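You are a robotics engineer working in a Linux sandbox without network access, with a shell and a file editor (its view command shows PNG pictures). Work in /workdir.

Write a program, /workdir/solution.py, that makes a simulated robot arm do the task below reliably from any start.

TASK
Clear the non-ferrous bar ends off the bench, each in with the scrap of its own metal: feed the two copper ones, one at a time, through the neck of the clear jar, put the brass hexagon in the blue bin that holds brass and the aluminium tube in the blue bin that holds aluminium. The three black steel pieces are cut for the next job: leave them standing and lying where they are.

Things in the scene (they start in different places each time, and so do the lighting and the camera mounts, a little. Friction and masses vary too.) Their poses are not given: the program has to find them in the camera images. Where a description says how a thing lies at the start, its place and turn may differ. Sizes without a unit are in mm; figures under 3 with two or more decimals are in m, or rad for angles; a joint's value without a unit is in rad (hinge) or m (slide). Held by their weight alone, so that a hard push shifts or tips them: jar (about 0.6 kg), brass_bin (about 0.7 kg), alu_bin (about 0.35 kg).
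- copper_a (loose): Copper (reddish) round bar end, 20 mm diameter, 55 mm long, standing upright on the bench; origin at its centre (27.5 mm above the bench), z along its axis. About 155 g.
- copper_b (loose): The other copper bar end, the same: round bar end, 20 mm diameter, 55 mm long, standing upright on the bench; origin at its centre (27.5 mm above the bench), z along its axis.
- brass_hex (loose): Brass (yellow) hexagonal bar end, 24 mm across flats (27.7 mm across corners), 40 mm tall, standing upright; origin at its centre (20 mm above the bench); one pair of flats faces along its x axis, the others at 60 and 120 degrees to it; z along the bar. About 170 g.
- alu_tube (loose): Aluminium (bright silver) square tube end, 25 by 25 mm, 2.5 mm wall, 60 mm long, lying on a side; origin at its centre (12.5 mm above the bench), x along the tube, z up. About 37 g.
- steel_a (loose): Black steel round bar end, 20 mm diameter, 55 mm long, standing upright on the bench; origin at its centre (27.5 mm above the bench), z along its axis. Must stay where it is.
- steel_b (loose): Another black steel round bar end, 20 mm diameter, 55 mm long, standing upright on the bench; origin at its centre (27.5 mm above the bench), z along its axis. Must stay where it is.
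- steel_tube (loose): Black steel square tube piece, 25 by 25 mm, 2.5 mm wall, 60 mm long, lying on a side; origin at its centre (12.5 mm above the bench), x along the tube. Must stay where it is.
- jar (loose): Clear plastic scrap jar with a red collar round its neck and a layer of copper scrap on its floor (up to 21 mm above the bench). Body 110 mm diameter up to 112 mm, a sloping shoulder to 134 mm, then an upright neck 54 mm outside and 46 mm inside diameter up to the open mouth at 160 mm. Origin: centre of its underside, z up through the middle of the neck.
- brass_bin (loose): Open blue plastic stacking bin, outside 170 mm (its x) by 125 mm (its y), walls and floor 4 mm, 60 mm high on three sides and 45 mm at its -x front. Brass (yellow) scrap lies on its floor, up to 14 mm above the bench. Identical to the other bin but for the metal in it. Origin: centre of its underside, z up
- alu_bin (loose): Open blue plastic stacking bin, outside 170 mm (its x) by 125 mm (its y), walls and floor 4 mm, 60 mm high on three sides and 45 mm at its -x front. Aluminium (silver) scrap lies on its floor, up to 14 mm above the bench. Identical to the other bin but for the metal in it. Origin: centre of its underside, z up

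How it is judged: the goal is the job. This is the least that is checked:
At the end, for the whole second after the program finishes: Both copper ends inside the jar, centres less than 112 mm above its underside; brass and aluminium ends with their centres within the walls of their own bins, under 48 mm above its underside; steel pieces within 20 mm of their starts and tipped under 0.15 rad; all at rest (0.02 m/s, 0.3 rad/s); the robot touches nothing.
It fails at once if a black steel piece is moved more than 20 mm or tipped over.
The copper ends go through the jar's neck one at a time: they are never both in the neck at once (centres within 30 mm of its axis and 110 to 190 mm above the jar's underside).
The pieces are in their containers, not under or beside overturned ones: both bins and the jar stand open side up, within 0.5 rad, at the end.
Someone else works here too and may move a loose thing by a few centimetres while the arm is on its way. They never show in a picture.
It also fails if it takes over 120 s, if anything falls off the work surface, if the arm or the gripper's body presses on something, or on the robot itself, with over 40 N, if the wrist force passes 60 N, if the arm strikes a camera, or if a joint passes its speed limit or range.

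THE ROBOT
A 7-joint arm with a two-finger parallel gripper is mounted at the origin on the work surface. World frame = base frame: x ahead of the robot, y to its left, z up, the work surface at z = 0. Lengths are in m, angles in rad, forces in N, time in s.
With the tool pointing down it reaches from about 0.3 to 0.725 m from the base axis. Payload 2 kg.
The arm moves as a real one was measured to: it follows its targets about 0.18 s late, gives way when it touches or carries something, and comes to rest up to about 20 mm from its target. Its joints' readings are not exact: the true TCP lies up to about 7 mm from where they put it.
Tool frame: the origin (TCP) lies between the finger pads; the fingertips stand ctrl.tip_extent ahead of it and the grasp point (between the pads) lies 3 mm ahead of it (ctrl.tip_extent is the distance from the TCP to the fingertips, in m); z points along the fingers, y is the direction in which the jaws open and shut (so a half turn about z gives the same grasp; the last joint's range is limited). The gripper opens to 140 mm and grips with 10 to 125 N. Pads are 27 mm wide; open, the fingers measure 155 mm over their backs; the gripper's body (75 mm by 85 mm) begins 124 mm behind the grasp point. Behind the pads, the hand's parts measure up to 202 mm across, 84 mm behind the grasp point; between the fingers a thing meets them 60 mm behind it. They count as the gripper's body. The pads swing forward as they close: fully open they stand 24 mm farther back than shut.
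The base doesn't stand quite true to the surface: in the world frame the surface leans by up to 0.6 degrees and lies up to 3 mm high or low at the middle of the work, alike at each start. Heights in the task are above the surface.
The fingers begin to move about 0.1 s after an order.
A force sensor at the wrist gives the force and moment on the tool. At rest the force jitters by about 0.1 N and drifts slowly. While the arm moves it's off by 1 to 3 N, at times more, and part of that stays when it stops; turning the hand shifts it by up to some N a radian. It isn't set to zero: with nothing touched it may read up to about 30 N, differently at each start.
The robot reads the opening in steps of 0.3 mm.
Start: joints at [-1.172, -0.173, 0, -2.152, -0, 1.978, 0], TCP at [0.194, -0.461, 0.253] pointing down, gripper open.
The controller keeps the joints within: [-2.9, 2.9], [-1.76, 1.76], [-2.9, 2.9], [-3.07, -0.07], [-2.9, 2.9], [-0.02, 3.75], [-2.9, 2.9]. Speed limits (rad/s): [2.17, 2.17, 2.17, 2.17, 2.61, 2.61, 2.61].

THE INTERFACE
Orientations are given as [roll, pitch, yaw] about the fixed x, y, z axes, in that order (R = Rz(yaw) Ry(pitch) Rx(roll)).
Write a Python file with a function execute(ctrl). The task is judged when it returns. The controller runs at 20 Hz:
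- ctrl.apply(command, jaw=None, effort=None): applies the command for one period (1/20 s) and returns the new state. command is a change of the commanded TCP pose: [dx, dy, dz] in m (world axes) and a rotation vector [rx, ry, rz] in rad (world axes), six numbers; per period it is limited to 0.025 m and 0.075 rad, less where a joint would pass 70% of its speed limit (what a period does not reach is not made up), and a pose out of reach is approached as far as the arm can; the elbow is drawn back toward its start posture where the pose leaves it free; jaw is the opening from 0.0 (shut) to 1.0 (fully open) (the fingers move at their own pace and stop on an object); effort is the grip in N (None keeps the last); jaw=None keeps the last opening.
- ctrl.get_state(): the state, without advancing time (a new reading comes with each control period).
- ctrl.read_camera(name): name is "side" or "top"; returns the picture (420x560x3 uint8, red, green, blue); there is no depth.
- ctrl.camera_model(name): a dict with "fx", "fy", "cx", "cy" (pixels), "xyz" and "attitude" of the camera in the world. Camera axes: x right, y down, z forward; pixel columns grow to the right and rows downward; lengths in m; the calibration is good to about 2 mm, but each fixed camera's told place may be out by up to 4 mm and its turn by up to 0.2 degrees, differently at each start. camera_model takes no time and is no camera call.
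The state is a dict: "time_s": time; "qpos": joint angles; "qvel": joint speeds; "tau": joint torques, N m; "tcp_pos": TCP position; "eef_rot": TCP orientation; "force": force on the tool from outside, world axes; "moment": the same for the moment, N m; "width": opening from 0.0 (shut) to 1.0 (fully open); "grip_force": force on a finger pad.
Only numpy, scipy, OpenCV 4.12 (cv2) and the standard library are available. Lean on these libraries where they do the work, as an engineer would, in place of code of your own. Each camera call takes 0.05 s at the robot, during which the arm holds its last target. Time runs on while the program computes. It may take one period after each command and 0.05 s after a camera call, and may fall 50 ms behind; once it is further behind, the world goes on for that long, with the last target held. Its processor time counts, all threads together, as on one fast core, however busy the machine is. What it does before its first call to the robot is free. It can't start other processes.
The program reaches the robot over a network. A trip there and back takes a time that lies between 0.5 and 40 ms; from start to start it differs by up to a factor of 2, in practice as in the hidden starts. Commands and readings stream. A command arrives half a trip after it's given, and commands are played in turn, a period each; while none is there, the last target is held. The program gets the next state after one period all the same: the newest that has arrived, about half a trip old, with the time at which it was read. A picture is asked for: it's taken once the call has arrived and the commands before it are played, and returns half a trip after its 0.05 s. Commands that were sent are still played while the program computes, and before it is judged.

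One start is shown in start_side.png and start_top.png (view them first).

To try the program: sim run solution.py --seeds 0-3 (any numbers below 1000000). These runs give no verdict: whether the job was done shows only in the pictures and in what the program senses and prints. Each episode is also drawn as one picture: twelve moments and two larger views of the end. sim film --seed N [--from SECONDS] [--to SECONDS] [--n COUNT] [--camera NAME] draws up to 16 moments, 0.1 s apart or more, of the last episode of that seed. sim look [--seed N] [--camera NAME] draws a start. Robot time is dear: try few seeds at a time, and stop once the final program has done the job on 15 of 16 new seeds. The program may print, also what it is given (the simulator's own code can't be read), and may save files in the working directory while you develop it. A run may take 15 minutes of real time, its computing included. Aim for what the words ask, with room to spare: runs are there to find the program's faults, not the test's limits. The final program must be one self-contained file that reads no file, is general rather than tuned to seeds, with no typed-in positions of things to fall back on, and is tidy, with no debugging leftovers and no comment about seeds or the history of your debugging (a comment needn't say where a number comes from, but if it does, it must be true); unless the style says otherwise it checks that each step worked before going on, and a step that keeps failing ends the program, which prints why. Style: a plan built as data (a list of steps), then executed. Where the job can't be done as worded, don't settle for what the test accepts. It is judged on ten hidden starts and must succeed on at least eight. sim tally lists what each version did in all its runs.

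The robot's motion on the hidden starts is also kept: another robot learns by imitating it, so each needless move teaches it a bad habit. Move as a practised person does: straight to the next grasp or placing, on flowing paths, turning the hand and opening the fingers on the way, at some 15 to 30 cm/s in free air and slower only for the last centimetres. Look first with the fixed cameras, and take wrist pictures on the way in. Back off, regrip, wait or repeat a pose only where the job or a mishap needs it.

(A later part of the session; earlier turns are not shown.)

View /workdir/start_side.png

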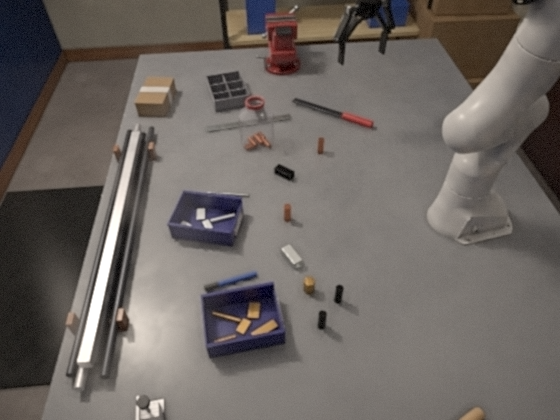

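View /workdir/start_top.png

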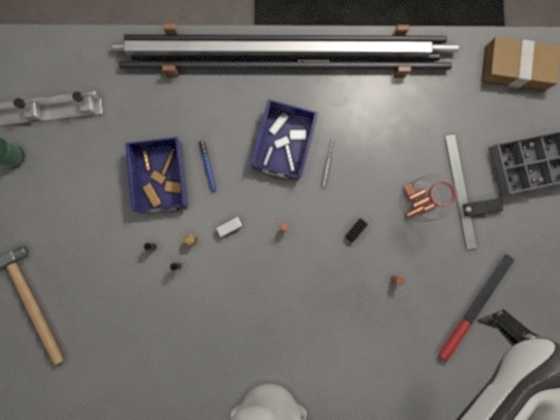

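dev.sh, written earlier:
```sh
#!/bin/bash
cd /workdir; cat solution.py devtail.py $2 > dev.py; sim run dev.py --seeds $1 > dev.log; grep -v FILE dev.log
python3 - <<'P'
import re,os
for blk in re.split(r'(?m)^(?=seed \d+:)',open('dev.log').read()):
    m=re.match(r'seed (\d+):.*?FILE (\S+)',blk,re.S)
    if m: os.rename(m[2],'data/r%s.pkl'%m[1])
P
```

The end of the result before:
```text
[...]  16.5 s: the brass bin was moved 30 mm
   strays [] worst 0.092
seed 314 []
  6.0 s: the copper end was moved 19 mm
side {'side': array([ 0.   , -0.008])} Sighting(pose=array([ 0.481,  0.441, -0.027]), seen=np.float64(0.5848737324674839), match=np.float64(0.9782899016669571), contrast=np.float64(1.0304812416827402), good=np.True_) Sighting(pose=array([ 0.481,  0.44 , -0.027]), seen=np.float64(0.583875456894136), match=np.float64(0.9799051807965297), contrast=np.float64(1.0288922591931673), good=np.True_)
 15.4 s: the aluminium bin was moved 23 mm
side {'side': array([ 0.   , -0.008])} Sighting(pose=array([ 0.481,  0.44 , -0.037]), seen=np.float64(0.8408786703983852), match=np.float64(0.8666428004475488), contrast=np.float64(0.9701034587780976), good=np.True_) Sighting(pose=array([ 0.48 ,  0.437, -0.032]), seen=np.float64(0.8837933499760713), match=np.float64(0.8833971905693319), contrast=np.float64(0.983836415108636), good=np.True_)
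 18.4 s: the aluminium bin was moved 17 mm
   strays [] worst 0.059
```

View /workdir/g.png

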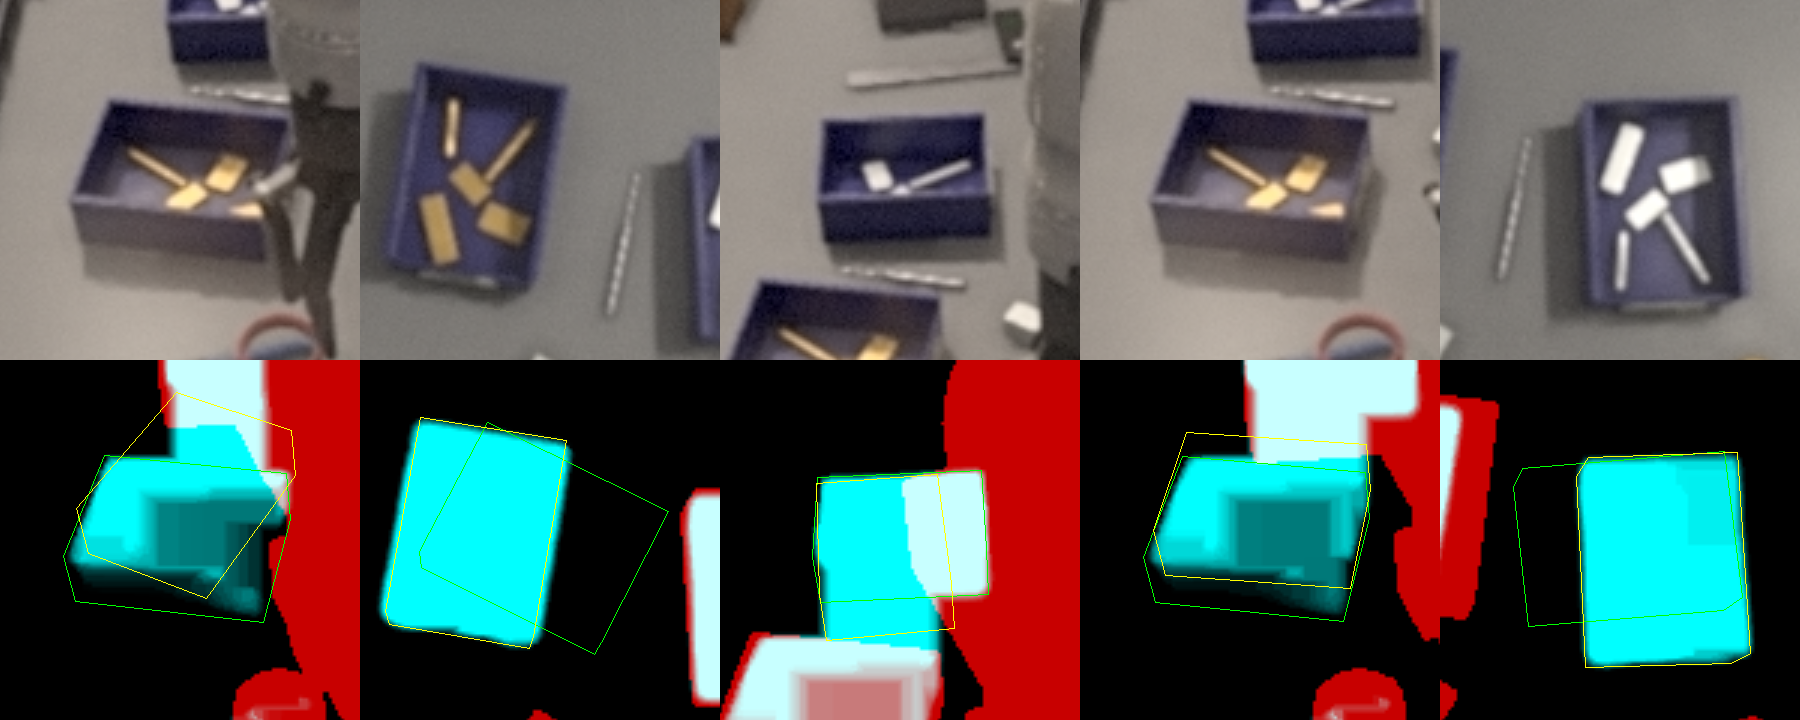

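```bash
cd /workdir && cp solution.py solution_v15.py && cat solution.py
```

```bash
cd /workdir && cat replay.py t15.py t13.py ends.py dev.sh; ls data | head -100
```

```text
"""Clear the non-ferrous bar ends off the bench, each in with the scrap of its own metal.

The two fixed cameras locate everything by fitting the known shapes to colour channels.
The job is then written down as a list of steps, and executed with a check on each step.
Goals are watched on the way in, since someone else may move them.
"""
import itertools
from collections import Counter
from dataclasses import dataclass, field
from typing import Callable

import cv2
import numpy as np
from scipy.optimize import least_squares
from scipy.spatial.transform import Rotation
from scipy.special import ndtr

cv2.setNumThreads(1)

PERIOD = 0.05
CRUISE_SPEED = 0.26
ENTRY_SPEED = 0.08       # over the last centimetres
ACCELERATION = 0.7
BRAKING = 0.4
SHIFT_SPEED = 0.15       # sideways, after a goal that was moved
TURN_SPEED = 1.0
WRIST_RANGE = 2.3        # how far the last joint is turned, either way
EASY_REACH = 0.70        # a piece is put down no farther out than this in a bin
GRIP_FORCE = 25.0
CONTACT_FORCE = 7.0
FULL_OPENING = 0.140
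CLEARANCE = 0.020        # kept over things in passing
CROSSING_HEIGHT = 0.10   # least height of the fingertips, or of their load, between two places
SLACKS = (0.018, 0.014, 0.010)   # between each pad and the piece on the way down, as room allows
LOOK_INTERVAL = 0.3
MOVED = 0.007            # a thing seen this far from where it was has been moved
TRIES = 3
TIME_LIMIT = 100.0       # no new try after this

JAR_MOUTH = 0.160
JAR_RADIUS = 0.055
BIN_SCRAP = 0.014


class StepFailed(Exception):
    """A step did not work; the message says why."""


# ---------------------------------------------------------------- geometry

def regular(n, radius):
    angles = np.arange(n) * 2 * np.pi / n
    return radius * np.c_[np.cos(angles), np.sin(angles)]


def rectangle(length, width):
    return np.array([[1, 1], [-1, 1], [-1, -1], [1, -1]]) * [length / 2, width / 2]


def turn(yaw):
    return np.array([[np.cos(yaw), -np.sin(yaw)], [np.sin(yaw), np.cos(yaw)]])


def wrap(angle, period):
    return (angle + period / 2) % period - period / 2


def distance(a, b):
    return np.hypot(a[0] - b[0], a[1] - b[1])


def bearing(xy):
    return np.arctan2(xy[1], xy[0])


def bench_z(xy):
    """Height of the bench as the arm reads it; the base doesn't stand quite true."""
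    return 0.0056 + 0.0118 * (xy[0] - 0.5) - 0.002 * xy[1]


def reading_error(xy):
    """How far the hand lies from where the joints put it: the part that is alike at each start."""
    return np.array([-0.0038 - 0.008 * xy[1], 0.0, 0.0])


def in_work_area(xy, margin):
    """The part of the bench in front of the robot that the hand can reach."""
    return 0.30 < np.hypot(*xy) < 0.725 + margin and xy[0] > 0.2 and abs(xy[1]) < 0.48 + margin


# ---------------------------------------------------------------- the things

@dataclass(frozen=True)
class Grip:
    """A way to take a piece."""
    least: float             # width between the pads
    greatest: float
    turn: float = 0.0        # of the hand against the piece
    along: float = 0.0       # from its middle, along its x axis
    penalty: float = 0.0     # room for the fingers that is given up before this way is chosen


@dataclass(frozen=True, eq=False)
class Kind:
    """An upright prism, and how it is seen and gripped."""
    outline: np.ndarray
    top: float
    channel: str = ""        # the picture channel in which it stands out
    contrast: float = 0.0    # least contrast with the bench in that channel
    match: float = 0.0       # least quality of a fit that is believed
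    symmetry: float = 0.0    # turn after which it looks the same; 0 if it looks round
    bottom: float = 0.0
    bore: float = 0.0        # inside radius of a ring
    grips: tuple = ()
    grip_height: float = 0.0  # of the fingertips above its underside


COPPER = Kind(regular(12, 0.0102), 0.055, "copper", 0.10, 0.78, grips=(Grip(0.020, 0.020),), grip_height=0.035)
# The hexagon looks round at the cameras' resolution; the pads turn it onto its flats, or hold it by two edges.
BRASS = Kind(regular(12, 0.0129), 0.040, "brass", 0.08, 0.78, grips=(Grip(0.024, 0.028),), grip_height=0.016)
ALU = Kind(rectangle(0.060, 0.025), 0.025, "bright", 0.12, 0.63, np.pi, grip_height=0.007,
           grips=(Grip(0.025, 0.025), Grip(0.025, 0.025, along=0.012, penalty=0.005),
                  Grip(0.025, 0.025, along=-0.012, penalty=0.005), Grip(0.060, 0.060, np.pi / 2, penalty=0.009)))
STEEL_ROD = Kind(regular(12, 0.0102), 0.055, "dark", 0.10, 0.5)
STEEL_TUBE = Kind(rectangle(0.060, 0.025), 0.025, "dark", 0.10, 0.6, np.pi)
BIN = Kind(rectangle(0.170, 0.125), 0.060, "blue", 0.40, 0.55, np.pi)
COLLAR = Kind(regular(16, 0.029), JAR_MOUTH, "red", 0.10, 0.45, bottom=0.144, bore=0.027)
JAR_BODY = Kind(regular(24, JAR_RADIUS), 0.125)
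JAR_SCRAP = Kind(regular(12, 0.053), 0.021)
FINGERS = Kind(rectangle(0.027, 0.034), 0.065)   # shut on a copper end
BIN_FLOOR = Kind(rectangle(0.12, 0.08), BIN_SCRAP)


@dataclass(eq=False)
class Thing:
    name: str
    kind: Kind
    pose: np.ndarray                           # x, y, yaw
    bias: dict = field(default_factory=dict)   # how far from that each camera places it


def corners(kind, pose, lift=0.0):
    """The lower, then the upper corners of a prism standing at a pose."""
    xy = kind.outline @ turn(pose[2]).T + pose[:2]
    floor = bench_z(pose) + lift
    return np.vstack([np.c_[xy, np.full(len(xy), floor + z)] for z in (kind.bottom, kind.top)])


def rim_points(things):
    """Points along the upper edges of things: all that a hand coming from above can meet."""
    points = [np.zeros((0, 3))]
    for thing in things:
        for kind in (COLLAR, JAR_BODY) if thing.kind is COLLAR else (thing.kind,):
            rim = corners(kind, thing.pose)[len(kind.outline):]
            for a, b in zip(rim, np.roll(rim, 1, axis=0)):
                points.append(np.linspace(a, b, int(distance(a, b) / 0.010) + 1, endpoint=False))
    return np.vstack(points)


# ---------------------------------------------------------------- the robot's shape

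LINKS = [(0, 0.333, 0), (0, 0, -1), (0, 0.316, 1), (0.0825, 0, 1), (-0.0825, 0.384, -1), (0, 0, 1), (0.088, 0, 1)]


def joint_frames(qpos):
    """The joints' origins and axes, from modified Denavit-Hartenberg parameters (a, d, alpha in quarter turns)."""
    position, rotation, origins, axes = np.zeros(3), np.eye(3), [], []
    for (a, d, alpha), angle in zip(LINKS, qpos):
        position = position + a * rotation[:, 0]
        rotation = rotation @ Rotation.from_euler("XZ", [alpha * np.pi / 2, angle]).as_matrix()
        position = position + d * rotation[:, 2]
        origins.append(position)
        axes.append(rotation[:, 2])
    return np.array(origins), np.array(axes)


def hand_boxes(opening):
    """Pads, linkage and body: half size in x, span in y, span in height above the shut fingertips."""
    half = opening / 2
    back = 0.024 * (opening / FULL_OPENING) ** 2.3
    return [(0.0135, half, half + 0.008, back, back + 0.065),
            (0.0190, half, half + 0.030, back + 0.055, 0.125),
            (0.0190, 0.0, max(half + 0.032, 0.065), 0.110, 0.160),
            (0.0400, 0.0, 0.045, 0.143, 0.230)]


def clearance(poses, opening, obstacles, held=None, hang=0.0):
    """Gap between the hand (with what it holds) and obstacle points, for each pose (x, y, z, yaw)."""
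    offset = obstacles[None] - poses[:, None, :3]
    cos, sin = np.cos(poses[:, 3:]), np.sin(poses[:, 3:])
    along = np.abs(cos * offset[..., 0] + sin * offset[..., 1])
    across = np.abs(cos * offset[..., 1] - sin * offset[..., 0])
    boxes = [(x, y, low) for x, _, y, low, _ in hand_boxes(opening)]
    if held:
        radius = np.hypot(*held.kind.outline[0])
        boxes.append((radius, radius, -hang))
    squares = [sum(np.maximum(gap, 0) ** 2 for gap in (along - x, across - y, low - offset[..., 2]))
               for x, y, low in boxes]
    return np.sqrt(np.min(squares, axis=(0, 2), initial=1.0))


# ---------------------------------------------------------------- vision

class Camera:
    def __init__(self, name, model):
        self.name = name
        self.focal = np.array([model["fx"], model["fy"]])
        self.centre = np.array([model["cx"], model["cy"]])
        self.xyz = np.array(model["xyz"], float)
        self.rot = Rotation.from_euler("xyz", model["attitude"]).as_matrix()

    def project(self, points):
        local = (np.asarray(points) - self.xyz) @ self.rot
        return local[..., :2] / np.maximum(local[..., 2:], 0.05) * self.focal + self.centre

    def hide(self, free, points):
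        """Clear the pixels of a mask that lie behind the convex hull of some world points."""
        hull = cv2.convexHull(np.round(self.project(points)).astype(np.int32))
        cv2.fillConvexPoly(free, hull, 0)
        cv2.polylines(free, [hull], True, 0, 2)

    def hide_link(self, free, a, b, radius):
        depth = max(min((a - self.xyz) @ self.rot[:, 2], (b - self.xyz) @ self.rot[:, 2]), 0.1)
        ends = [tuple(int(c) for c in self.project(p)) for p in (a, b)]
        cv2.line(free, *ends, 0, int(2 * radius / depth * self.focal[0]))

    def sample(self, image, points):
        u, v = np.clip(np.round(self.project(points)), 0, np.array(image.shape[1::-1]) - 1).astype(int).T
        return image[v, u]


class Picture:
    """One picture, balanced so that the bench is grey, with a channel for each material."""
    BENCH = np.mgrid[0.25:0.7:0.02, -0.45:0.45:0.02, 0:1].reshape(3, -1).T

    def __init__(self, camera, rgb):
        self.camera = camera
        grey = np.median(camera.sample(rgb, self.BENCH), axis=0)
        self.r, self.g, self.b = (plane * np.float32(1 / level) for plane, level in zip(cv2.split(rgb), grey))
        self.free = np.ones(rgb.shape[:2], np.uint8)   # 0 where a pixel is to be left out
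        self.channels = {}

    def channel(self, name):
        if name not in self.channels:
            self.channels[name] = self.compute(name)
        return self.channels[name]

    def compute(self, name):
        r, g, b = self.r, self.g, self.b
        if name == "copper":
            return np.maximum((r - g) - 2 * np.maximum((g - b) - (r - g), 0), 0)
        if name == "brass":
            return np.maximum((g - b) - 0.45 * np.abs(r - g), 0)
        if name == "red":
            return np.maximum((r - g) - 2 * np.maximum(g - b, 0), 0)
        if name == "blue":
            blue = np.clip(8 * (b - g - 4 * np.maximum(g - r, 0)) - 0.4, 0, 1)
            return cv2.morphologyEx(blue, cv2.MORPH_CLOSE, np.ones((21, 21), np.uint8))   # fills in the scrap
        if name == "bright":
            return np.clip(self.channel("shade") - 1, -0.08, 0.4)
        if name == "dark":
            return np.clip(0.7 - self.channel("shade"), 0, 0.5)
        # "shade": brightness as a share of that of the bench nearby
        grey = (r + g + b) / 3
        coarse = grey[::4, ::4]
        bench = np.where(((b - g)[::4, ::4] > 0.1) | (coarse < 0.45), 1, coarse)
        bench = cv2.medianBlur(np.clip(100 * bench, 1, 255).astype(np.uint8), 11)
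        return 100 * grey / cv2.resize(bench.astype(np.float32), grey.shape[::-1])


def soft_mask(points, pixels, blur):
    """How far each pixel is covered by the blurred convex hull of some image points."""
    hull = points[cv2.convexHull(points.astype(np.float32), returnPoints=False)[:, 0]]
    edges = np.roll(hull, -1, axis=0) - hull
    normals = edges[:, ::-1] * [1, -1] / (np.hypot(*edges.T)[:, None] + 1e-9)
    return ndtr(((normals * hull).sum(1)[:, None] - normals @ pixels.T).min(0) / blur)


def render(camera, kind, pose, pixels, lift=0.0):
    """Soft masks of the parts of a thing that may differ in shade, the main part first."""
    blur = 0.9 if kind.channel in ("bright", "dark") else 1.4
    points, n = corners(kind, pose, lift), len(kind.outline)
    image = camera.project(points)
    whole = soft_mask(image, pixels, blur)
    if kind is BIN or lift:   # of a lifted piece only the side shows
        return [whole]
    if kind.bore:
        points[:, :2] = pose[:2] + (points[:, :2] - pose[:2]) * kind.bore / kind.outline[0, 0]
        image = camera.project(points)
        return [whole - np.minimum(soft_mask(image[:n], pixels, blur), soft_mask(image[n:], pixels, blur))]
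    top = soft_mask(image[n:], pixels, blur)
    return [top, np.maximum(whole - top, 0)]


@dataclass
class Sighting:
    pose: np.ndarray
    seen: float            # share of the thing that nothing hides
    match: float = 0.0     # share of the variance round it that its model explains
    contrast: float = 0.0
    good: bool = False

    def is_sure(self, kind):
        return self.good and self.match > kind.match + 0.1 and self.seen > (0.85 if kind is ALU else 0.5)


def fit(picture, kind, pose, lift=0.0):
    """Refine a pose until the rendered thing best explains the picture round it."""
    camera, channel = picture.camera, picture.channel(kind.channel)
    image = camera.project(corners(kind, pose, lift))
    (left, top), (right, bottom) = (image.min(0) - 4).astype(int), (image.max(0) + 6).astype(int)
    stride = 3 if kind is BIN else 1
    v, u = np.mgrid[top:bottom:stride, left:right:stride].reshape(2, -1)
    pixels = np.c_[u, v].astype(float)
    free = (u >= 0) & (v >= 0) & (u < channel.shape[1]) & (v < channel.shape[0])
    free[free] = picture.free[v[free], u[free]] > 0

    def share_seen(at):
        cover = sum(render(camera, kind, at, pixels, lift))
        return cover[free].sum() / (cover.sum() + 1e-9)

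    if share_seen(pose) < 0.15:
        return Sighting(pose, 0.0)
    values = channel[v[free], u[free]]
    unit = np.diag([0.001, 0.001, 0.03])[:3 if kind.symmetry else 2]

    def explain(change):
        basis = np.column_stack([*render(camera, kind, pose + change @ unit, pixels[free], lift), np.ones(len(values))])
        shades = np.linalg.solve(basis.T @ basis + 0.01 * np.eye(basis.shape[1]), basis.T @ values)
        return basis @ shades - values, max(shades[0], np.average(shades[:-1], weights=basis[:, :-1].sum(0) + 1e-9))

    # The search starts from ones, since diff_step is relative.
    change = least_squares(lambda c: explain(c - 1)[0], np.ones(len(unit)), bounds=(-20, 20),
                           diff_step=0.05, x_scale=3.0, xtol=0.02, ftol=1e-4, max_nfev=12).x - 1
    residual, contrast = explain(change)
    pose, match = pose + change @ unit, 1 - residual.var() / (values.var() + 1e-9)
    good = match > kind.match and contrast > kind.contrast
    if kind in (ALU, STEEL_TUBE):
        good = good and not goes_on(picture, kind, pose, contrast)
    return Sighting(pose, share_seen(pose), match, contrast, good)


def goes_on(picture, kind, pose, contrast):
    """A tube ends, where a rule or a file goes on."""
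    for direction in (-1, 1):
        xy = pose[:2] + np.outer(direction * np.linspace(0.04, 0.13, 12), turn(pose[2])[:, 0])
        line = np.c_[xy, np.full(len(xy), bench_z(pose) + kind.top)]
        values, free = (picture.camera.sample(image, line) for image in (picture.channel(kind.channel), picture.free))
< truncated lines 349-664 >
...d(self):
        self.follow(self.target, correct=False)

    def is_at(self, goal, tolerance=0.005):
        return distance(self.pose, goal) < tolerance and abs(self.pose[2] - goal[2]) < tolerance

    def yield_to_contact(self):
        """Take the command back to where the hand has been stopped."""
        stopped_at = self.pose + [0, 0, 0.002, 0]
        for _ in range(2):
            self.follow(stopped_at, correct=False)

    def lift(self, height):
        start = self.target
        for share in np.linspace(0, 1, 15):
            self.follow(start + [0, 0, height * share ** 2 * (3 - 2 * share), 0])
        for _ in range(3):
            self.follow(self.target)


class Path:
    """Up from a start, across, and straight down to a goal, with round corners, clear of the obstacles."""
    CORNER = 0.08

    def __init__(self, start, goal, rise, drop, floor, gap):
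        """rise and drop: straight stretches at the ends. floor: least height to cross at. gap(poses): clearance."""
        self.start, self.goal = start, goal
        above_start, above_goal = start[:3] + [0, 0, rise], goal[:3] + [0, 0, drop]
        extra = np.arange(0, 0.2, 0.025)
        heights = itertools.product(max(above_start[2] + (0.025 if rise else 0), floor) + extra,
                                    max(above_goal[2] + 0.04, floor) + extra)
        options = []
        for first, last in sorted(heights, key=lambda h: sum(h) + 0.2 * abs(h[0] - h[1])):
            arch, along = self.arch(above_start, first, last, above_goal)
            gaps = gap(arch[:, :4])
            wanted = np.minimum(gaps[0] + 0.15 * along, gaps[-1] + 0.15 * (along[-1] - along))
            shortfall = np.max(np.minimum(wanted, CLEARANCE) - gaps)
            options.append((shortfall + 0.02 * along[-1], arch))
            if shortfall < 0.001:
                break
        arch = min(options, key=lambda option: option[0])[1]
        self.set_timing(np.vstack([np.append(start, 0), arch, np.append(goal, 1)]), drop)

    def arch(self, start, first_height, last_height, goal):
        """The curved part of the path as poses, each with the share of the turn made; and the way along it."""
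        first, last = np.append(start[:2], first_height), np.append(goal[:2], last_height)
        lead = (last - first) * min(0.5, 0.14 / (np.linalg.norm(last - first) + 1e-9))
        t = np.linspace(0, 1, 20)[:, None]

        def corner(a, b, c):
            return (1 - t) ** 2 * a + 2 * t * (1 - t) * b + t ** 2 * c

        up, down = ([0, 0, min(self.CORNER, high[2] - low[2])] for high, low in ((first, start), (last, goal)))
        points = np.vstack([corner(first - up, first, first + lead), np.linspace(first + lead, last - lead, 20)[1:-1],
                            corner(last - lead, last, last - down)])
        along = np.r_[0, np.cumsum(np.linalg.norm(np.diff(points, axis=0), axis=1))]
        share = np.clip(along / (0.92 * along[-1] + 1e-9), 0, 1)
        share = share ** 2 * (3 - 2 * share)
        return np.c_[points, self.start[3] + share * (self.goal[3] - self.start[3]), share], along

    def set_timing(self, poses, drop):
        along = np.r_[0, np.cumsum(np.linalg.norm(np.diff(poses[:, :3], axis=0), axis=1) + 1e-9)]
        s, ds = np.linspace(0, along[-1], max(int(along[-1] / 0.003), 8), retstep=True)
        self.samples = np.column_stack([np.interp(s, along, column) for column in poses.T])
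        slope = np.gradient(cv2.blur(self.samples, (1, 5), borderType=cv2.BORDER_REPLICATE), ds, axis=0)
        bend = np.linalg.norm(np.gradient(slope[:, :2], ds, axis=0), axis=1)
        speed = np.minimum(np.sqrt(ACCELERATION / (bend + 1e-6)), TURN_SPEED / (np.abs(slope[:, 3]) + 1e-6))
        speed = np.minimum(speed, CRUISE_SPEED)
        if drop:
            speed[s > s[-1] - min(drop, 0.035)] = ENTRY_SPEED
        speed[[0, -1]] = 0
        ahead = s - s[:, None]
        speed = np.sqrt(np.min(speed ** 2 + 2 * np.maximum(BRAKING * ahead, -ACCELERATION * ahead), axis=1))
        self.times = np.r_[0, np.cumsum(2 * ds / (speed[1:] + speed[:-1]))]
        self.duration = self.times[-1]
        self.entry_time = np.interp(s[-1] - drop, s, self.times)

    def at(self, time):
        """The pose at a time, and the share of a shift of the goal that applies there."""
        sample = np.array([np.interp(time, self.times, column) for column in self.samples.T])
        return sample[:4], sample[4]


# ---------------------------------------------------------------- the steps

class Worker:
    """The steps of the job. Each raises StepFailed unless it finds that it has worked."""

    def __init__(self, ctrl):
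        self.arm = Arm(ctrl)
        self.scene = Scene(self.arm)
        self.rise = 0.0                  # how far the hand has to go straight up from where it is
        self.way = None                  # how the present piece is gripped
        self.aim_off = np.zeros(2)       # correction to the place of release

    def move(self, aim, drop, watched=None):
        """Go to the goal that aim(yaw) gives, along with a jaw opening, and straight down for the last `drop`.

        The watched thing and its neighbours are looked at on the way in, and the goal follows if they are moved.
        """
        arm, scene = self.arm, self.scene
        goal, opening = aim(arm.target[3])
        span = arm.opening if scene.held else opening
        obstacles = scene.obstacles()
        path = Path(arm.target, goal, self.rise, drop, CROSSING_HEIGHT + scene.hang,
                    lambda poses: clearance(poses, span, obstacles, scene.held, scene.hang))
        self.rise = 0.01
        shift, clock, next_look = np.zeros(4), 0.0, path.entry_time - 1.4
        last_time, deadline, free_force = arm.time, arm.time + path.duration + 3.0, arm.state["force"]
        while clock < path.duration or not arm.is_at(goal):
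            # Take up a shift of the goal, slowing down if need be to be lined up before the last stretch.
            left = goal - path.goal - shift
            needed = max(np.linalg.norm(left[:3]) / SHIFT_SPEED, abs(left[3]) / TURN_SPEED)
            shift += left * min(0.5, PERIOD / (needed + 1e-9))
            pace = np.clip((path.entry_time - clock - 0.1) / (needed + 0.1), 0, 1) if needed > 0.03 else 1
            clock += pace * arm.kept_up ** 2 * np.clip(arm.time - last_time, PERIOD, 2.5 * PERIOD)
            last_time = arm.time

            camera = scene.best_camera(watched) if watched and next_look <= clock < path.entry_time + 0.1 else None
            pose, share = path.at(clock + (PERIOD / 2 if camera else 0))   # a picture holds the target a period
            if share > 0.05:
                arm.jaw = opening
            arm.follow(pose + share * shift)
            if camera:
                next_look = clock + LOOK_INTERVAL
                if scene.look(camera, [thing for thing in scene.movable() if distance(thing.pose, goal) < 0.16]):
                    goal, opening = aim(goal[3])
                    if clock > path.entry_time and distance(goal, path.goal + shift) > MOVED:
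                        raise StepFailed(f"the {watched.name} was moved at the last moment")

            if scene.held and not self.holds():
                raise StepFailed("the piece slipped out")
            entering = clock > path.entry_time
            if np.linalg.norm(arm.state["force"] - free_force) > CONTACT_FORCE * (1 if entering else 2):
                arm.yield_to_contact()
                if arm.is_at(goal, 0.008):
                    return
                raise StepFailed("touched something on the way")
            if not entering:
                free_force = 0.8 * free_force + 0.2 * arm.state["force"]
            if arm.time > deadline:
                raise StepFailed("the arm did not get there")

    def holds(self):
        return self.way.least - 0.006 < self.arm.opening < self.way.greatest + 0.004   # the pads give a little

    def grasp_for(self, piece, from_yaw):
        """The pose, jaw opening and way of gripping with room for the fingers and the least turn of the hand."""
        kind, obstacles, options = piece.kind, self.scene.obstacles(but=piece), []
        for way, slack in itertools.product(kind.grips, SLACKS):
            xy = piece.pose[:2] + way.along * turn(piece.pose[2])[:, 0]
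            if kind.symmetry:
                yaws = piece.pose[2] + way.turn + kind.symmetry * np.arange(-3, 4)
            else:
                yaws = from_yaw + 0.1 * np.arange(-32, 33)
            yaws = yaws[np.abs(bearing(xy) - yaws) < WRIST_RANGE]
            poses = np.c_[np.tile([*xy, bench_z(xy) + kind.grip_height], (len(yaws), 1)), yaws]
            opening = way.greatest + 2 * slack
            gaps = clearance(poses, opening, obstacles)
            room = np.minimum(gaps, slack) + 0.3 * np.minimum(gaps, 0.03)
            scores = room - way.penalty - 0.003 * np.abs(yaws - from_yaw)
            options.append((scores.max(), poses[scores.argmax()], opening, way))
        return max(options, key=lambda option: option[0])[1:]

    def reach(self, piece):
        def aim(yaw):
            pose, opening, self.way = self.grasp_for(piece, yaw)
            return pose, opening

        self.move(aim, piece.kind.top + 0.015 - piece.kind.grip_height, piece)

    def grip(self, piece):
        arm, scene = self.arm, self.scene
        arm.jaw = 0.0
        arm.hold()
        scene.things.remove(piece)
        scene.held, scene.hang = piece, piece.kind.grip_height
        scene.look_around()
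        deadline, before = arm.time + 1.0, np.inf
        while arm.time < deadline and (before - arm.opening > 0.001 or arm.state["grip_force"] < GRIP_FORCE / 2):
            before = arm.opening
            arm.hold()
        if not self.holds():
            raise StepFailed(f"the jaws closed to {1000 * arm.opening:.0f} mm")
        scene.hang, self.aim_off = arm.pose[2] - bench_z(arm.pose), np.zeros(2)

    def carry(self, piece):
        """To the middle of the piece's container: its lower half into the jar's neck, or down to a bin's scrap."""
        home, hang = self.scene.homes[piece.kind], self.scene.hang
        if home.kind is COLLAR:
            tips, drop = JAR_MOUTH + 0.006, hang + 0.009
        else:
            tips, drop = BIN_SCRAP + 0.002 + hang, 0.02

        def aim(yaw):
            xy = home.pose[:2] + self.aim_off
            if home.kind is BIN:
                xy *= min(1, EASY_REACH / np.hypot(*xy))
            yaw = np.clip(yaw, bearing(xy) - WRIST_RANGE, bearing(xy) + WRIST_RANGE)
            return np.array([*xy, bench_z(xy) + tips, yaw]), 0.0

        self.move(aim, drop, home)

    def release(self, piece):
        arm, scene = self.arm, self.scene
        arm.jaw = min(self.way.greatest + 2 * SLACKS[0], 0.080)   # no wider than suits the inside of a bin
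        arm.hold()
        scene.look_around()
        deadline = arm.time + 1.0
        while arm.opening < self.way.greatest + 0.008:
            if arm.time > deadline:
                raise StepFailed("the jaws did not open")
            arm.hold()
        scene.held, scene.hang = None, 0.0
        self.rise = 0.002 if piece.kind is COPPER else 0.025

    def withdraw(self, _):
        self.arm.lift(0.10)
        if self.arm.pose[2] < bench_z(self.arm.pose) + BIN.top + CLEARANCE:
            raise StepFailed("the hand is not clear of the container")

    def inspect(self, _):
        self.scene.look_around()
        if self.scene.strays((COPPER, BRASS, ALU)):
            raise StepFailed("a non-ferrous piece is still on the bench")

    def recover(self, piece):
        """Get ready to try again after a mishap, and return the action to take up."""
        arm, scene = self.arm, self.scene
        if scene.held and self.holds():
            touched_at = arm.pose[2]
            arm.lift(0.09)
            moved = scene.look_around()
            if piece.kind is COPPER and not moved and touched_at > JAR_MOUTH:
                self.aim_off = -scene.held_offset()
            self.rise = 0.0
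            return self.carry

        if scene.held:
            arm.jaw = self.way.greatest + 2 * SLACKS[-1]
            scene.held, scene.hang = None, 0.0
            scene.things.append(piece)
            for _ in range(5):
                arm.hold()
        arm.lift(0.05)
        # Draw back toward the base, out of the top camera's way.
        lookout = np.array([*(turn(bearing(arm.pose) - 0.3) @ [0.31, 0]), 0.20, arm.target[3]])
        lookout[3] = np.clip(lookout[3], bearing(lookout) - WRIST_RANGE, bearing(lookout) + WRIST_RANGE)
        self.rise = 0.01
        self.move(lambda _: (lookout, arm.jaw), 0.0)
        self.rise = 0.0
        scene.things.remove(piece)
        scene.look_around()
        poses = scene.strays([piece.kind])
        if not poses:
            raise StepFailed(f"the {piece.name} is not to be seen on the bench, or it has fallen over")
        piece.pose = min(poses, key=lambda pose: distance(pose, piece.pose))
        scene.things.append(piece)
        return self.reach


# ---------------------------------------------------------------- the plan

@dataclass
class Step:
    action: Callable
    piece: Thing = None

    def __str__(self):
        return f"{self.action.__name__} {self.piece.name if self.piece else ''}".strip()


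def make_plan(worker):
    """The steps, in the order with the least travel. Copper isn't last, so it has time to stop rolling."""
    scene = worker.scene

    def travel(order):
        stops = [worker.arm.pose] + [thing.pose for piece in order for thing in (piece, scene.homes[piece.kind])]
        return sum(map(distance, stops, stops[1:]))

    pieces = scene.of_kind(COPPER, BRASS, ALU)
    orders = [order for order in itertools.permutations(pieces) if order[-1].kind is not COPPER]
    plan = [Step(action, piece) for piece in min(orders, key=travel)
            for action in (worker.reach, worker.grip, worker.carry, worker.release)]
    return plan + [Step(worker.withdraw), Step(worker.inspect)]


def run_plan(worker, plan):
    failures, index = Counter(), 0
    while index < len(plan):
        step = plan[index]
        try:
            step.action(step.piece)
            index += 1
        except StepFailed as failure:
            print(f"{worker.arm.time:5.1f} s: '{step}' failed: {failure}")
            failures[index] += 1
            if step.piece is None or failures[index] >= TRIES or worker.arm.time > TIME_LIMIT:
                raise StepFailed(f"gave up on '{step}': {failure}") from None
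            index = plan.index(Step(worker.recover(step.piece), step.piece))


def execute(ctrl):
    worker = Worker(ctrl)
    try:
        worker.scene.survey()
        run_plan(worker, make_plan(worker))
        print(f"{worker.arm.time:5.1f} s: done")
    except StepFailed as failure:
        print(f"{worker.arm.time:5.1f} s: stopped: {failure}")
```

```text
import pickle,sys,time
from solution import *
from an2 import C,KN
np.set_printoptions(precision=1,suppress=True,linewidth=200)
for seed in sys.argv[1:]:
    m,ev=pickle.load(open('data/r%s.pkl'%seed,'rb'));pics=[e for e in ev if e[0]=='pic'];c=C(m,pics[0][1]);w=Worker(c);sc=w.scene
    c.read_camera=lambda n:pics[n=='side'][3];sc.survey();print('seed',seed,[t.name for t in sc.movable() if 'side' not in t.bias]);worst=0
    for e in pics[2:]:
        c.st=w.arm.state=e[1];c.read_camera=lambda n:e[3]
        names=[n for n,p in e[5]]
        for k in (COPPER,BRASS,ALU):
            have=sc.of_kind(k);rec=[p for n,p in e[5] if KN[n] is k]
            if len(have)>len(rec): gone=min(have,key=lambda t:distance(t.pose,w.arm.pose));sc.things.remove(gone)
        sc.held=gone if e[6] else None;sc.hang=sc.held.kind.grip_height if sc.held else 0
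        t=time.process_time();sc.look(sc.cameras[e[2]=='side'],sc.movable());worst=max(worst,time.process_time()-t)
    print('   strays',[p[:2].tolist() for p in sc.strays((COPPER,BRASS,ALU))] if e[2]=='top' else '', 'worst %.3f'%worst)
import pickle,sys
from solution import *
from an2 import C,KN
np.set_printoptions(precision=3,suppress=True,linewidth=200)
np0=Scene.new_place;tiles=[];cur=[0]
def new(t,p):
    r=np0(t,p)
    if r is not None and t.kind is BIN:
        h=fit(p,BIN,t.pose);print(p.camera.name,t.bias,h,fit(p,BIN,r))
        u=p.camera.project([*t.pose[:2],.03]).astype(int);o=u-60;M=np.array([[3,0,-o[0]*3],[0,3,-o[1]*3]],float)
        a=[cv2.warpAffine(x,M,(360,360)) for x in (cur[0][...,::-1],np.dstack([p.channel('blue')*255,p.channel('blue')*255,(1-p.free)*200]).astype(np.uint8))]
        for q,c in((t.pose,(0,255,0)),(r,(0,255,255))): cv2.polylines(a[1],[cv2.convexHull(((p.camera.project(corners(BIN,q))-o)*3).astype(np.int32))],True,c)
        tiles.append(np.vstack(a))
    return r
Scene.new_place=staticmethod(new)
src=open('replay.py').read().split('linewidth=200)')[1].replace("c.st=w.arm.state=e[1];","cur[0]=e[3];c.st=w.arm.state=e[1];")
import time;exec(src)
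if tiles: cv2.imwrite('g.png',np.hstack(tiles[:5]))
exec(open('t7.py').read().split('tiles=[]')[0])
u0=Scene.unexplained;tiles=[];rec={}
def un(self,p,r,k,n):
    f=u0(self,p,r,k,n);rec[k]=f;return f
Scene.unexplained=un
for s in [*range(100,140),*range(20)]:
    d=pickle.load(open('data/s%d.pkl'%s,'rb'));w=Worker(C(d));sc=w.scene
    try: sc.survey()
    except StepFailed as e: print(s,'FAIL',e)
    im=d['top'][0].copy();cam=sc.cameras[0]
    for th in sc.things:
        u=cam.project(corners(th.kind,th.pose));cv2.polylines(im,[cv2.convexHull(np.round(u).astype(np.int32))],True,{'brass bin':(255,255,0),'steel end':(255,0,255),'steel tube':(255,0,255),'aluminium tube':(0,255,255)}.get(th.name,(0,255,0)))
    cv2.putText(im,str(s),(70,100),0,.5,(255,255,255));tiles.append(im[80:310,60:500])
    o=' '.join('%s:%s'%(n[:2],'/'.join('%.2f'%x.match for x in rec[k][:c+1])) for n,k,c in Scene.CONTENTS)
    if sc.homes:
        sc.look_around();yaw=-1.17;g_=[]
        for st in make_plan(w)[:16:4]:
            p=st.piece;g,op,way=w.grasp_for(p,yaw);g_.append('%.0f'%(1e3*min(clearance(g[None],op,sc.obstacles(but=p))[0],(op-way.greatest)/2)));yaw=g[3];sc.things.remove(p)
        print(s,o,'room',*g_,'jar r %.3f'%np.hypot(*sc.homes[COPPER].pose[:2]))
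for k in (0,1): cv2.imwrite('fg'[k]+'.png',np.vstack([np.hstack(tiles[i:i+4]) for i in range(20*k,20*k+20,4)])[...,::-1])
import cv2,numpy as np,re,sys
fs=re.findall(r'picture: (\S+)',open(sys.argv[1]).read());T=[]
for f in fs:
    im=cv2.imread(f)[675:];t=np.hstack([im[70:330,60:540],im[90:450,740:1040][:260*0+360][::1]][0:1]);s=im[90:450,730:1050]
    t=cv2.resize(t,None,fx=360/260,fy=360/260);x=np.hstack([t,s]);cv2.putText(x,f[-7:-4],(5,20),0,.7,(0,255,255));T.append(x)
cv2.imwrite('g.png',np.vstack([np.hstack(T[i:i+2]) for i in range(0,len(T),2)]))
#!/bin/bash
cd /workdir; cat solution.py devtail.py $2 > dev.py; sim run dev.py --seeds $1 > dev.log; grep -v FILE dev.log
python3 - <<'P'
import re,os
for blk in re.split(r'(?m)^(?=seed \d+:)',open('dev.log').read()):
    m=re.match(r'seed (\d+):.*?FILE (\S+)',blk,re.S)
    if m: os.rename(m[2],'data/r%s.pkl'%m[1])
P
arm_1799217322967646519.pkl
arm_1799217330011646049.pkl
arm_1799217336734650278.pkl
c10.pkl
c11.pkl
c4.pkl
c5.pkl
c6.pkl
c7.pkl
c8.pkl
c9.pkl
r0.pkl
r1.pkl
r101.pkl
r110.pkl
r12.pkl
r128.pkl
r16.pkl
r17.pkl
r18.pkl
r19.pkl
r2.pkl
r20.pkl
r21.pkl
r22.pkl
r23.pkl
r24.pkl
r25.pkl
r26.pkl
r27.pkl
r3.pkl
r311.pkl
r314.pkl
r5.pkl
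r7.pkl
r9.pkl
s0.pkl
s1.pkl
s10.pkl
s100.pkl
s101.pkl
s102.pkl
s103.pkl
s104.pkl
s105.pkl
s106.pkl
s107.pkl
s108.pkl
s109.pkl
s11.pkl
s110.pkl
s111.pkl
s112.pkl
s113.pkl
s114.pkl
s115.pkl
s116.pkl
s117.pkl
s118.pkl
s119.pkl
s12.pkl
s120.pkl
s121.pkl
s122.pkl
s123.pkl
s124.pkl
s125.pkl
s126.pkl
s127.pkl
s128.pkl
s129.pkl
s13.pkl
s130.pkl
s131.pkl
s132.pkl
s133.pkl
s134.pkl
s135.pkl
s136.pkl
s137.pkl
s138.pkl
s139.pkl
s14.pkl
s15.pkl
s16.pkl
s17.pkl
s18.pkl
s19.pkl
s2.pkl
s3.pkl
s4.pkl
s5.pkl
s6.pkl
s7.pkl
s8.pkl
s9.pkl
```

```bash
cd /workdir && sed -n 345,668p solution.py
```

```text
    for direction in (-1, 1):
        xy = pose[:2] + np.outer(direction * np.linspace(0.04, 0.13, 12), turn(pose[2])[:, 0])
        line = np.c_[xy, np.full(len(xy), bench_z(pose) + kind.top)]
        values, free = (picture.camera.sample(image, line) for image in (picture.channel(kind.channel), picture.free))
        if np.mean(values * free > 0.5 * contrast) > 0.4:
            return True
    return False


def search(picture, kind, centre, extent, tries):
    """Good sightings within centre +- extent, best first, by template matching in the plane of the top."""
    cell = 0.007 if kind is BIN else 0.003

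    def straightened(half):
        i, j = np.mgrid[-half[0]:half[0] + 1, -half[1]:half[1] + 1]
        grid = np.stack([centre[0] + i * cell, centre[1] + j * cell, np.full(i.shape, bench_z(centre) + kind.top)], -1)
        return picture.camera.project(grid).astype(np.float32)

    half = np.full(2, int((np.hypot(*kind.outline[0]) + 0.015) / cell))
    steps = np.ceil(np.asarray(extent) / cell).astype(int)
    area = cv2.remap(picture.channel(kind.channel) * picture.free, straightened(steps + half), None, cv2.INTER_LINEAR)
    patch = straightened(half)
    yaws = np.linspace(0, kind.symmetry, 12, endpoint=False) if kind.symmetry else [0.0]
    scores = []
    for yaw in yaws:
        parts = render(picture.camera, kind, np.append(centre, yaw), patch.reshape(-1, 2))
        template = (parts[0] + 0.5 * sum(parts[1:])).reshape(patch.shape[:2]).astype(np.float32)
        contrast = cv2.matchTemplate(area, template, cv2.TM_CCOEFF) / (template.var() * template.size)
        scores.append(cv2.matchTemplate(area, template, cv2.TM_CCOEFF_NORMED) * (contrast > 0.6 * kind.contrast))
    best, best_yaw = np.max(scores, 0), np.argmax(scores, 0)
    sightings = []
    while len(sightings) < tries and best.max() > 0.35:
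        i, j = np.unravel_index(best.argmax(), best.shape)
        cv2.circle(best, (int(j), int(i)), int(half[0]), 0.0, -1)
        xy = centre + (np.array([i, j]) - steps) * cell
        if in_work_area(xy, 0.06 if kind in (BIN, COLLAR) else 0.0):
            sightings.append(fit(picture, kind, np.append(xy, yaws[best_yaw[i, j]])))
    return sorted((s for s in sightings if s.good and s.seen > 0.5), key=lambda s: -s.match)


def hide_thing(camera, free, thing, sought):
    """Leave a thing out while another kind is sought. The clear jar lets colours through, but not brightness."""
    parts = (thing.kind,)
    if thing.kind is COLLAR:
        parts += (JAR_BODY,) if sought is ALU else (JAR_SCRAP,)
    for part in parts:
        camera.hide(free, corners(part, thing.pose))


class Scene:
    """Where everything is, kept up to date from the fixed cameras."""
    CONTENTS = [("bin", BIN, 2), ("jar", COLLAR, 1), ("copper end", COPPER, 2), ("brass hexagon", BRASS, 1),
                ("aluminium tube", ALU, 1), ("steel tube", STEEL_TUBE, 1), ("steel end", STEEL_ROD, 2)]

    def __init__(self, arm):
        self.arm = arm
        self.cameras = [Camera(name, arm.ctrl.camera_model(name)) for name in ("top", "side")]
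        self.things = []     # all that stands on the bench
        self.held = None
        self.hang = 0.0      # how far the held piece reaches below the fingertips
        self.homes = {}      # the container for each kind of piece
        self.image_shape = None

    def of_kind(self, *kinds):
        return [thing for thing in self.things if thing.kind in kinds]

    def obstacles(self, but=None):
        return rim_points(thing for thing in self.things if thing is not but)

    def picture(self, camera):
        rgb = self.arm.read_camera(camera.name)
        self.image_shape = rgb.shape[:2]
        return Picture(camera, rgb)

    def past_robot(self, camera):
        """Mask of the pixels that the robot leaves free."""
        free = np.ones(self.image_shape, np.uint8)
        pose, joints = self.arm.pose, joint_frames(self.arm.state["qpos"])[0]
        links = [(np.zeros(3), joints[0], 0.11), (joints[0], joints[2], 0.10), (joints[2], joints[3], 0.11),
                 (joints[3], joints[4], 0.12), (joints[4], joints[6], 0.07),
                 (joints[6] + [0, 0, 0.06], joints[6] - [0, 0, 0.10], 0.055)]
        for a, b, radius in links:
            camera.hide_link(free, a, b, radius)
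        boxes = [((-x, x), (side * y0, side * y1), (z0, z1))
                 for x, y0, y1, z0, z1 in hand_boxes(self.arm.opening) for side in (-1, 1)]
        boxes.append(((0.0, 0.11), (-0.06, 0.06), (0.20, 0.26)))   # the bracket on the flange
        for box in boxes:
            points = np.array(list(itertools.product(*box)))
            camera.hide(free, np.c_[points[:, :2] @ turn(pose[3]).T, points[:, 2]] + pose[:3])
        return free

    def view_of(self, thing, camera, past_robot):
        """Mask that also leaves out the load, and what stands in front of a thing or could be taken for it."""
        free = past_robot.copy()
        if self.held:
            pose = self.arm.pose
            lift = pose[2] - self.hang - bench_z(pose)
            camera.hide(free, corners(self.held.kind, pose[[0, 1, 3]], lift))
        for other in self.things:
            in_front = distance(other.pose, camera.xyz) < distance(thing.pose, camera.xyz)
            alike = other.kind in (thing.kind, COLLAR) or (other.kind is BIN and thing.kind is not COLLAR)
            if other is not thing and (in_front or alike):
                hide_thing(camera, free, other, thing.kind)
        return free

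    def unexplained(self, picture, past_robot, kind, tries):
        """Sightings of a kind anywhere on the bench, away from the things that are known."""
        picture.free = past_robot.copy()
        for thing in self.things:
            hide_thing(picture.camera, picture.free, thing, kind)
        return search(picture, kind, np.array([0.48, 0.0]), (0.30, 0.54), tries)

    def survey(self):
        """Find everything from above, and confirm it from the side."""
        top, side = (self.picture(camera) for camera in self.cameras)
        top_free, side_free = (self.past_robot(camera) for camera in self.cameras)
        for name, kind, count in self.CONTENTS:
            found = self.unexplained(top, top_free, kind, count + 4)
            if kind in (STEEL_ROD, STEEL_TUBE):   # shadows are paler, and lie flat
                found.sort(key=lambda above: -sum(s.match * s.contrast for s in (above, fit(side, kind, above.pose))))
            elif kind is ALU:
                found.sort(key=lambda sighting: -sighting.match - 0.5 * sighting.contrast)
            if len(found) < count:
                raise StepFailed(f"found {len(found)} of {count}: {name}")
            self.things += [Thing(name, kind, sighting.pose) for sighting in found[:count]]
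        self.merge_side_view(side, side_free)
        self.assign_homes(top)

    def merge_side_view(self, side, past_robot):
        """Both cameras' told places are a little out: meet in between, and note what the side one still differs by."""
        def differences(things):
            for thing in things:
                side.free = self.view_of(thing, side.camera, past_robot)
                sighting = fit(side, thing.kind, thing.pose)
                if sighting.is_sure(thing.kind) and sighting.seen > 0.85:
                    yield thing, sighting.pose[:2] - thing.pose[:2]

        sharp = [difference for _, difference in differences(self.of_kind(COPPER, BRASS, COLLAR))]
        common = np.median(sharp, axis=0) if sharp else np.zeros(2)
        side_weight = np.array([0.5, 0.3])   # the side camera judges y at a slant, so less well
        self.cameras[0].xyz[:2] += side_weight * common
        self.cameras[1].xyz[:2] -= (1 - side_weight) * common
        for thing in self.things:
            thing.pose[:2] += side_weight * common
        for thing, difference in differences(self.movable()):
            thing.bias["side"] = difference

    def assign_homes(self, top):
        def brass_in(thing):
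            outside = np.ones_like(top.free)
            top.camera.hide(outside, corners(BIN_FLOOR, thing.pose))
            return top.channel("brass")[outside == 0].mean()

        alu_bin, brass_bin = sorted(self.of_kind(BIN), key=brass_in)
        if brass_in(brass_bin) < 2 * brass_in(alu_bin):
            raise StepFailed("can't tell which bin holds the brass")
        alu_bin.name, brass_bin.name = "aluminium bin", "brass bin"
        self.homes = {COPPER: self.of_kind(COLLAR)[0], BRASS: brass_bin, ALU: alu_bin}

    def visibility(self, thing, camera, past_robot):
        return camera.sample(self.view_of(thing, camera, past_robot), corners(thing.kind, thing.pose)).mean()

    def look(self, camera, things):
        """Take a picture, follow any of these things that were moved, and say whether one was."""
        picture, moved = self.picture(camera), False
        past_robot = self.past_robot(camera)
        for thing in things:
            picture.free = self.view_of(thing, camera, past_robot)
            pose = self.new_place(thing, picture)
            if pose is not None:
                print(f"{self.arm.time:5.1f} s: the {thing.name} was moved {1000 * distance(pose, thing.pose):.0f} mm")
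                thing.pose, moved = pose, True
        return moved

    @staticmethod
    def new_place(thing, picture):
        """Where a thing is now, if the picture leaves no doubt that it was moved."""
        kind, name = thing.kind, picture.camera.name
        if kind is ALU and name == "side" and name not in thing.bias:
            return None   # from the side, in some lights, it is as grey as the bench
        bias = np.append(thing.bias.get(name, np.zeros(2)), 0)

        def shifted(sighting):
            sharp = sighting.seen > 0.85 and kind in (COPPER, BRASS, COLLAR)
            return distance(sighting.pose - bias, thing.pose) > MOVED * (1 if sharp else 1.5)

        here = fit(picture, kind, thing.pose + bias)
        if here.seen < 0.5 or (here.good and not shifted(here)):
            return None
        for sighting in search(picture, kind, thing.pose[:2], (0.07, 0.07), 2)[:1]:
            if sighting.is_sure(kind) and sighting.match > here.match - 0.05 and shifted(sighting):
                return sighting.pose - bias
        return None

    def movable(self):
        return self.of_kind(COPPER, BRASS, ALU, COLLAR, BIN)

    def look_around(self):
        return any([self.look(camera, self.movable()) for camera in self.cameras])

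    def held_offset(self):
        """How far the held copper end hangs from the fingertips, as the side camera sees it over the jar."""
        camera, jar = self.cameras[1], self.homes[COPPER]
        picture, pose = self.picture(camera), self.arm.pose
        lift = pose[2] - self.hang - bench_z(pose)

        def fit_below_fingers(guess):
            picture.free[:] = 1
            hide_thing(camera, picture.free, jar, COPPER)
            camera.hide(picture.free, corners(FINGERS, guess, lift + self.hang))
            return fit(picture, COPPER, guess, lift)

        guesses = pose[[0, 1, 3]] + list(itertools.product((-0.012, 0, 0.012), (-0.012, 0, 0.012), (0,)))
        best = max(map(fit_below_fingers, guesses), key=lambda sighting: sighting.good * sighting.match)
        best = fit_below_fingers(best.pose)
        return best.pose[:2] - jar.bias.get("side", 0) - pose[:2] if best.good else np.zeros(2)

    def best_camera(self, thing):
        """The camera to watch a thing with, or None while it is hidden from both."""
        for camera in self.cameras:
            if self.visibility(thing, camera, self.past_robot(camera)) > (0.95 if camera.name == "top" else 0.4):
                return camera
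        return None

    def strays(self, kinds):
        """Poses of pieces that are seen on the bench where none is known to be."""
        picture = self.picture(self.cameras[0])
        past_robot = self.past_robot(picture.camera)
        return [sighting.pose for kind in kinds for sighting in self.unexplained(picture, past_robot, kind, 4)
                if sighting.is_sure(kind) and distance(sighting.pose, self.homes[COPPER].pose) > JAR_RADIUS]


# ---------------------------------------------------------------- motion

class Arm:
    """Makes the fingertips, pointing down, follow poses (x, y, z, yaw).

    The command leads by as much as the joints' friction holds the hand back. What the reading
    then still differs by from a model of the arm's lag is taken off the command.
    """
    LAG_TIMES = PERIOD * np.arange(1, 13)
    LAG_WEIGHTS = np.array([0.02, 0.115, 0.20, 0.23, 0.205, 0.16, 0.10, 0.05, 0.02, -0.02, -0.04, -0.04])
    JOINT_STIFFNESS = np.diag([40.0, 30, 50, 25, 35, 25, 10])
    FLANGE_STIFFNESS = np.diag([400.0, 400, 400, 15, 15, 15])
    FRICTION = np.array([0.4, 0.9, 0.3, 0.5, 0.5, 0.55, 0.3])
    EXTRA_LAG = np.array([0.045, -0.025])   # when reaching out, and when swinging about the base
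    CORRECTION_GAIN = np.array([0.25, 0.25, 0.2, 0.1, 0.1, 0.2])

    def __init__(self, ctrl):
        self.ctrl = ctrl
        self.state = ctrl.get_state()
        self.command = self.reading(self.state["eef_rot"][2])
        self.target = self.pose
        self.times, self.history = [self.time], [self.command]
        self.offset = np.zeros(6)
        self.velocity = np.zeros(2)
        self.kept_up = 1.0           # share of the last step that fitted into a period
        self.sliding = np.zeros(7)   # the way each joint was last sent, from -1 to 1
        self.jaw = self.opening

    def reading(self, near_yaw):
        """Fingertip position, tilt about x and y, and yaw."""
        rot = Rotation.from_euler("xyz", self.state["eef_rot"]).as_matrix()
        yaw = near_yaw + wrap(np.arctan2(rot[1, 0], rot[0, 0]) - near_yaw, 2 * np.pi)
        tips = self.state["tcp_pos"] + self.ctrl.tip_extent * rot[:, 2]
        return np.array([*(tips + reading_error(tips)), rot[1, 2], -rot[0, 2], yaw])

    @property
    def pose(self):
        return self.reading(self.command[5])[[0, 1, 2, 5]]

    @property
    def time(self):
        return self.state["time_s"]

    @property
    def opening(self):
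        return self.state["width"] * FULL_OPENING

    def read_camera(self, name):
        rgb = self.ctrl.read_camera(name)
        self.state = self.ctrl.get_state()
        return rgb

    def follow(self, target, correct=True):
        """One control period toward a pose."""
        origins, axes = joint_frames(self.state["qpos"])
        at_tips, at_flange = (np.vstack([np.cross(axes, point - origins).T, axes.T])
                              for point in (self.pose[:3], origins[6] + 0.107 * axes[6]))
        inverse = np.linalg.pinv(at_tips)
        wanted = np.insert(target, 3, [0, 0]) - self.offset
        elbow_motion = (np.eye(7) - inverse @ at_tips) @ self.state["qvel"] * PERIOD
        self.sliding = np.clip(self.sliding + (inverse @ (wanted - self.history[-1]) + elbow_motion) / 0.004, -1, 1)
        stiffness = self.JOINT_STIFFNESS + at_flange.T @ self.FLANGE_STIFFNESS @ at_flange
        lead = at_tips @ np.linalg.solve(stiffness, self.FRICTION * self.sliding)
        elapsed = PERIOD + self.time - self.times[-1]
        self.velocity += 0.4 * ((target - self.target)[:2] / elapsed - self.velocity)
        outward = turn(bearing(target))
        lead[:2] += outward @ (self.EXTRA_LAG * (self.velocity @ outward))

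        # Stay within what a period can do, since the controller drops the rest.
        change = wanted + lead - self.command
        self.kept_up = 1 / max(1, np.linalg.norm(change[:3]) / 0.024, np.linalg.norm(change[3:]) / 0.07,
                               np.abs(inverse @ change).max() / 0.065)
        change *= self.kept_up
        old, new = (Rotation.from_rotvec([*c[3:5], 0]) * Rotation.from_rotvec([0, 0, c[5]])
                    for c in (self.command, self.command + change))
        rotation = new * old.inv()
        tool = np.array([0, 0, self.ctrl.tip_extent])
        self.state = self.ctrl.apply([*(change[:3] + rotation.apply(tool) - tool), *rotation.as_rotvec()],
                                     jaw=self.jaw / FULL_OPENING, effort=GRIP_FORCE)
        self.target, self.command = np.array(target), self.command + change
        self.times = self.times[-30:] + [self.time - PERIOD, self.time]
        self.history = self.history[-30:] + [self.history[-1], self.command - lead]
        if correct:
            expected = [np.interp(self.time - self.LAG_TIMES, self.times, column) @ self.LAG_WEIGHTS
                        for column in np.transpose(self.history)]
            self.offset += self.CORRECTION_GAIN * (self.reading(self.command[5]) - expected - self.offset)

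    def hold(self):
        self.follow(self.target, correct=False)

    def is_at(self, goal, tolerance=0.005):
        return distance(self.pose, goal) < tolerance and abs(self.pose[2] - goal[2]) < tolerance
```

```bash
cd /workdir && python3 - <<'P'
s=open('solution.py').read()
def rep(a,b):
    global s
    assert s.count(a)==1,a
    s=s.replace(a,b)
rep('''   # how far from that each camera places it

''','''   # how far from that each camera places it

    def shows_in(self, camera):
        """From the side the bins run together, and in some lights the tube is as grey as the bench."""
        return camera.name == "top" or (self.kind is not BIN and (self.kind is not ALU or camera.name in self.bias))

''')
rep('(0.85 if kind is ALU else 0.5)','(0.85 if kind in (ALU, BIN) else 0.5)')
rep('''        kind, name = thing.kind, picture.camera.name
        if kind is ALU and name == "side" and name not in thing.bias:
            return None   # from the side, in some lights, it is as grey as the bench
        bias = np.append(thing.bias.get(name, np.zeros(2)), 0)
''','''        if not thing.shows_in(picture.camera):
            return None
        kind, bias = thing.kind, np.append(thing.bias.get(picture.camera.name, np.zeros(2)), 0)
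''')
rep('differences(self.movable())','differences(self.of_kind(COPPER, BRASS, ALU, COLLAR))')
rep('''        for camera in self.cameras:
            if self.visibility''','''        for camera in filter(thing.shows_in, self.cameras):
            if self.visibility''')
open('solution.py','w').write(s)
P
awk 'length>120' solution.py; python3 replay.py 20 21 22 23 24 25 26 27 101 110 128 311 314; python3 t13.py | grep -e FAIL -e moved; echo ok
```

```text
seed 20 ['aluminium bin', 'brass bin']
  1.2 s: the copper end was moved 26 mm
   strays [] worst 0.046
seed 21 ['brass bin', 'aluminium bin', 'aluminium tube']
   strays [] worst 0.036
seed 22 ['brass bin', 'aluminium bin', 'copper end']
   strays [] worst 0.033
seed 23 ['brass bin', 'aluminium bin', 'aluminium tube']
  2.8 s: the copper end was moved 27 mm
   strays [] worst 0.036
seed 24 ['brass bin', 'aluminium bin', 'aluminium tube']
  5.1 s: the copper end was moved 35 mm
   strays [] worst 0.034
seed 25 ['aluminium bin', 'brass bin']
   strays [] worst 0.030
seed 26 ['brass bin', 'aluminium bin', 'aluminium tube']
   strays [] worst 0.032
seed 27 ['aluminium bin', 'brass bin']
  1.9 s: the copper end was moved 32 mm
   strays [] worst 0.040
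seed 101 ['brass bin', 'aluminium bin']
   strays [] worst 0.032
seed 110 ['brass bin', 'aluminium bin']
   strays [] worst 0.034
seed 128 ['aluminium bin', 'brass bin', 'aluminium tube']
   strays [] worst 0.034
seed 311 ['aluminium bin', 'brass bin']
   strays [] worst 0.034
seed 314 ['brass bin', 'aluminium bin']
  6.0 s: the copper end was moved 19 mm
   strays [] worst 0.047
ok
```

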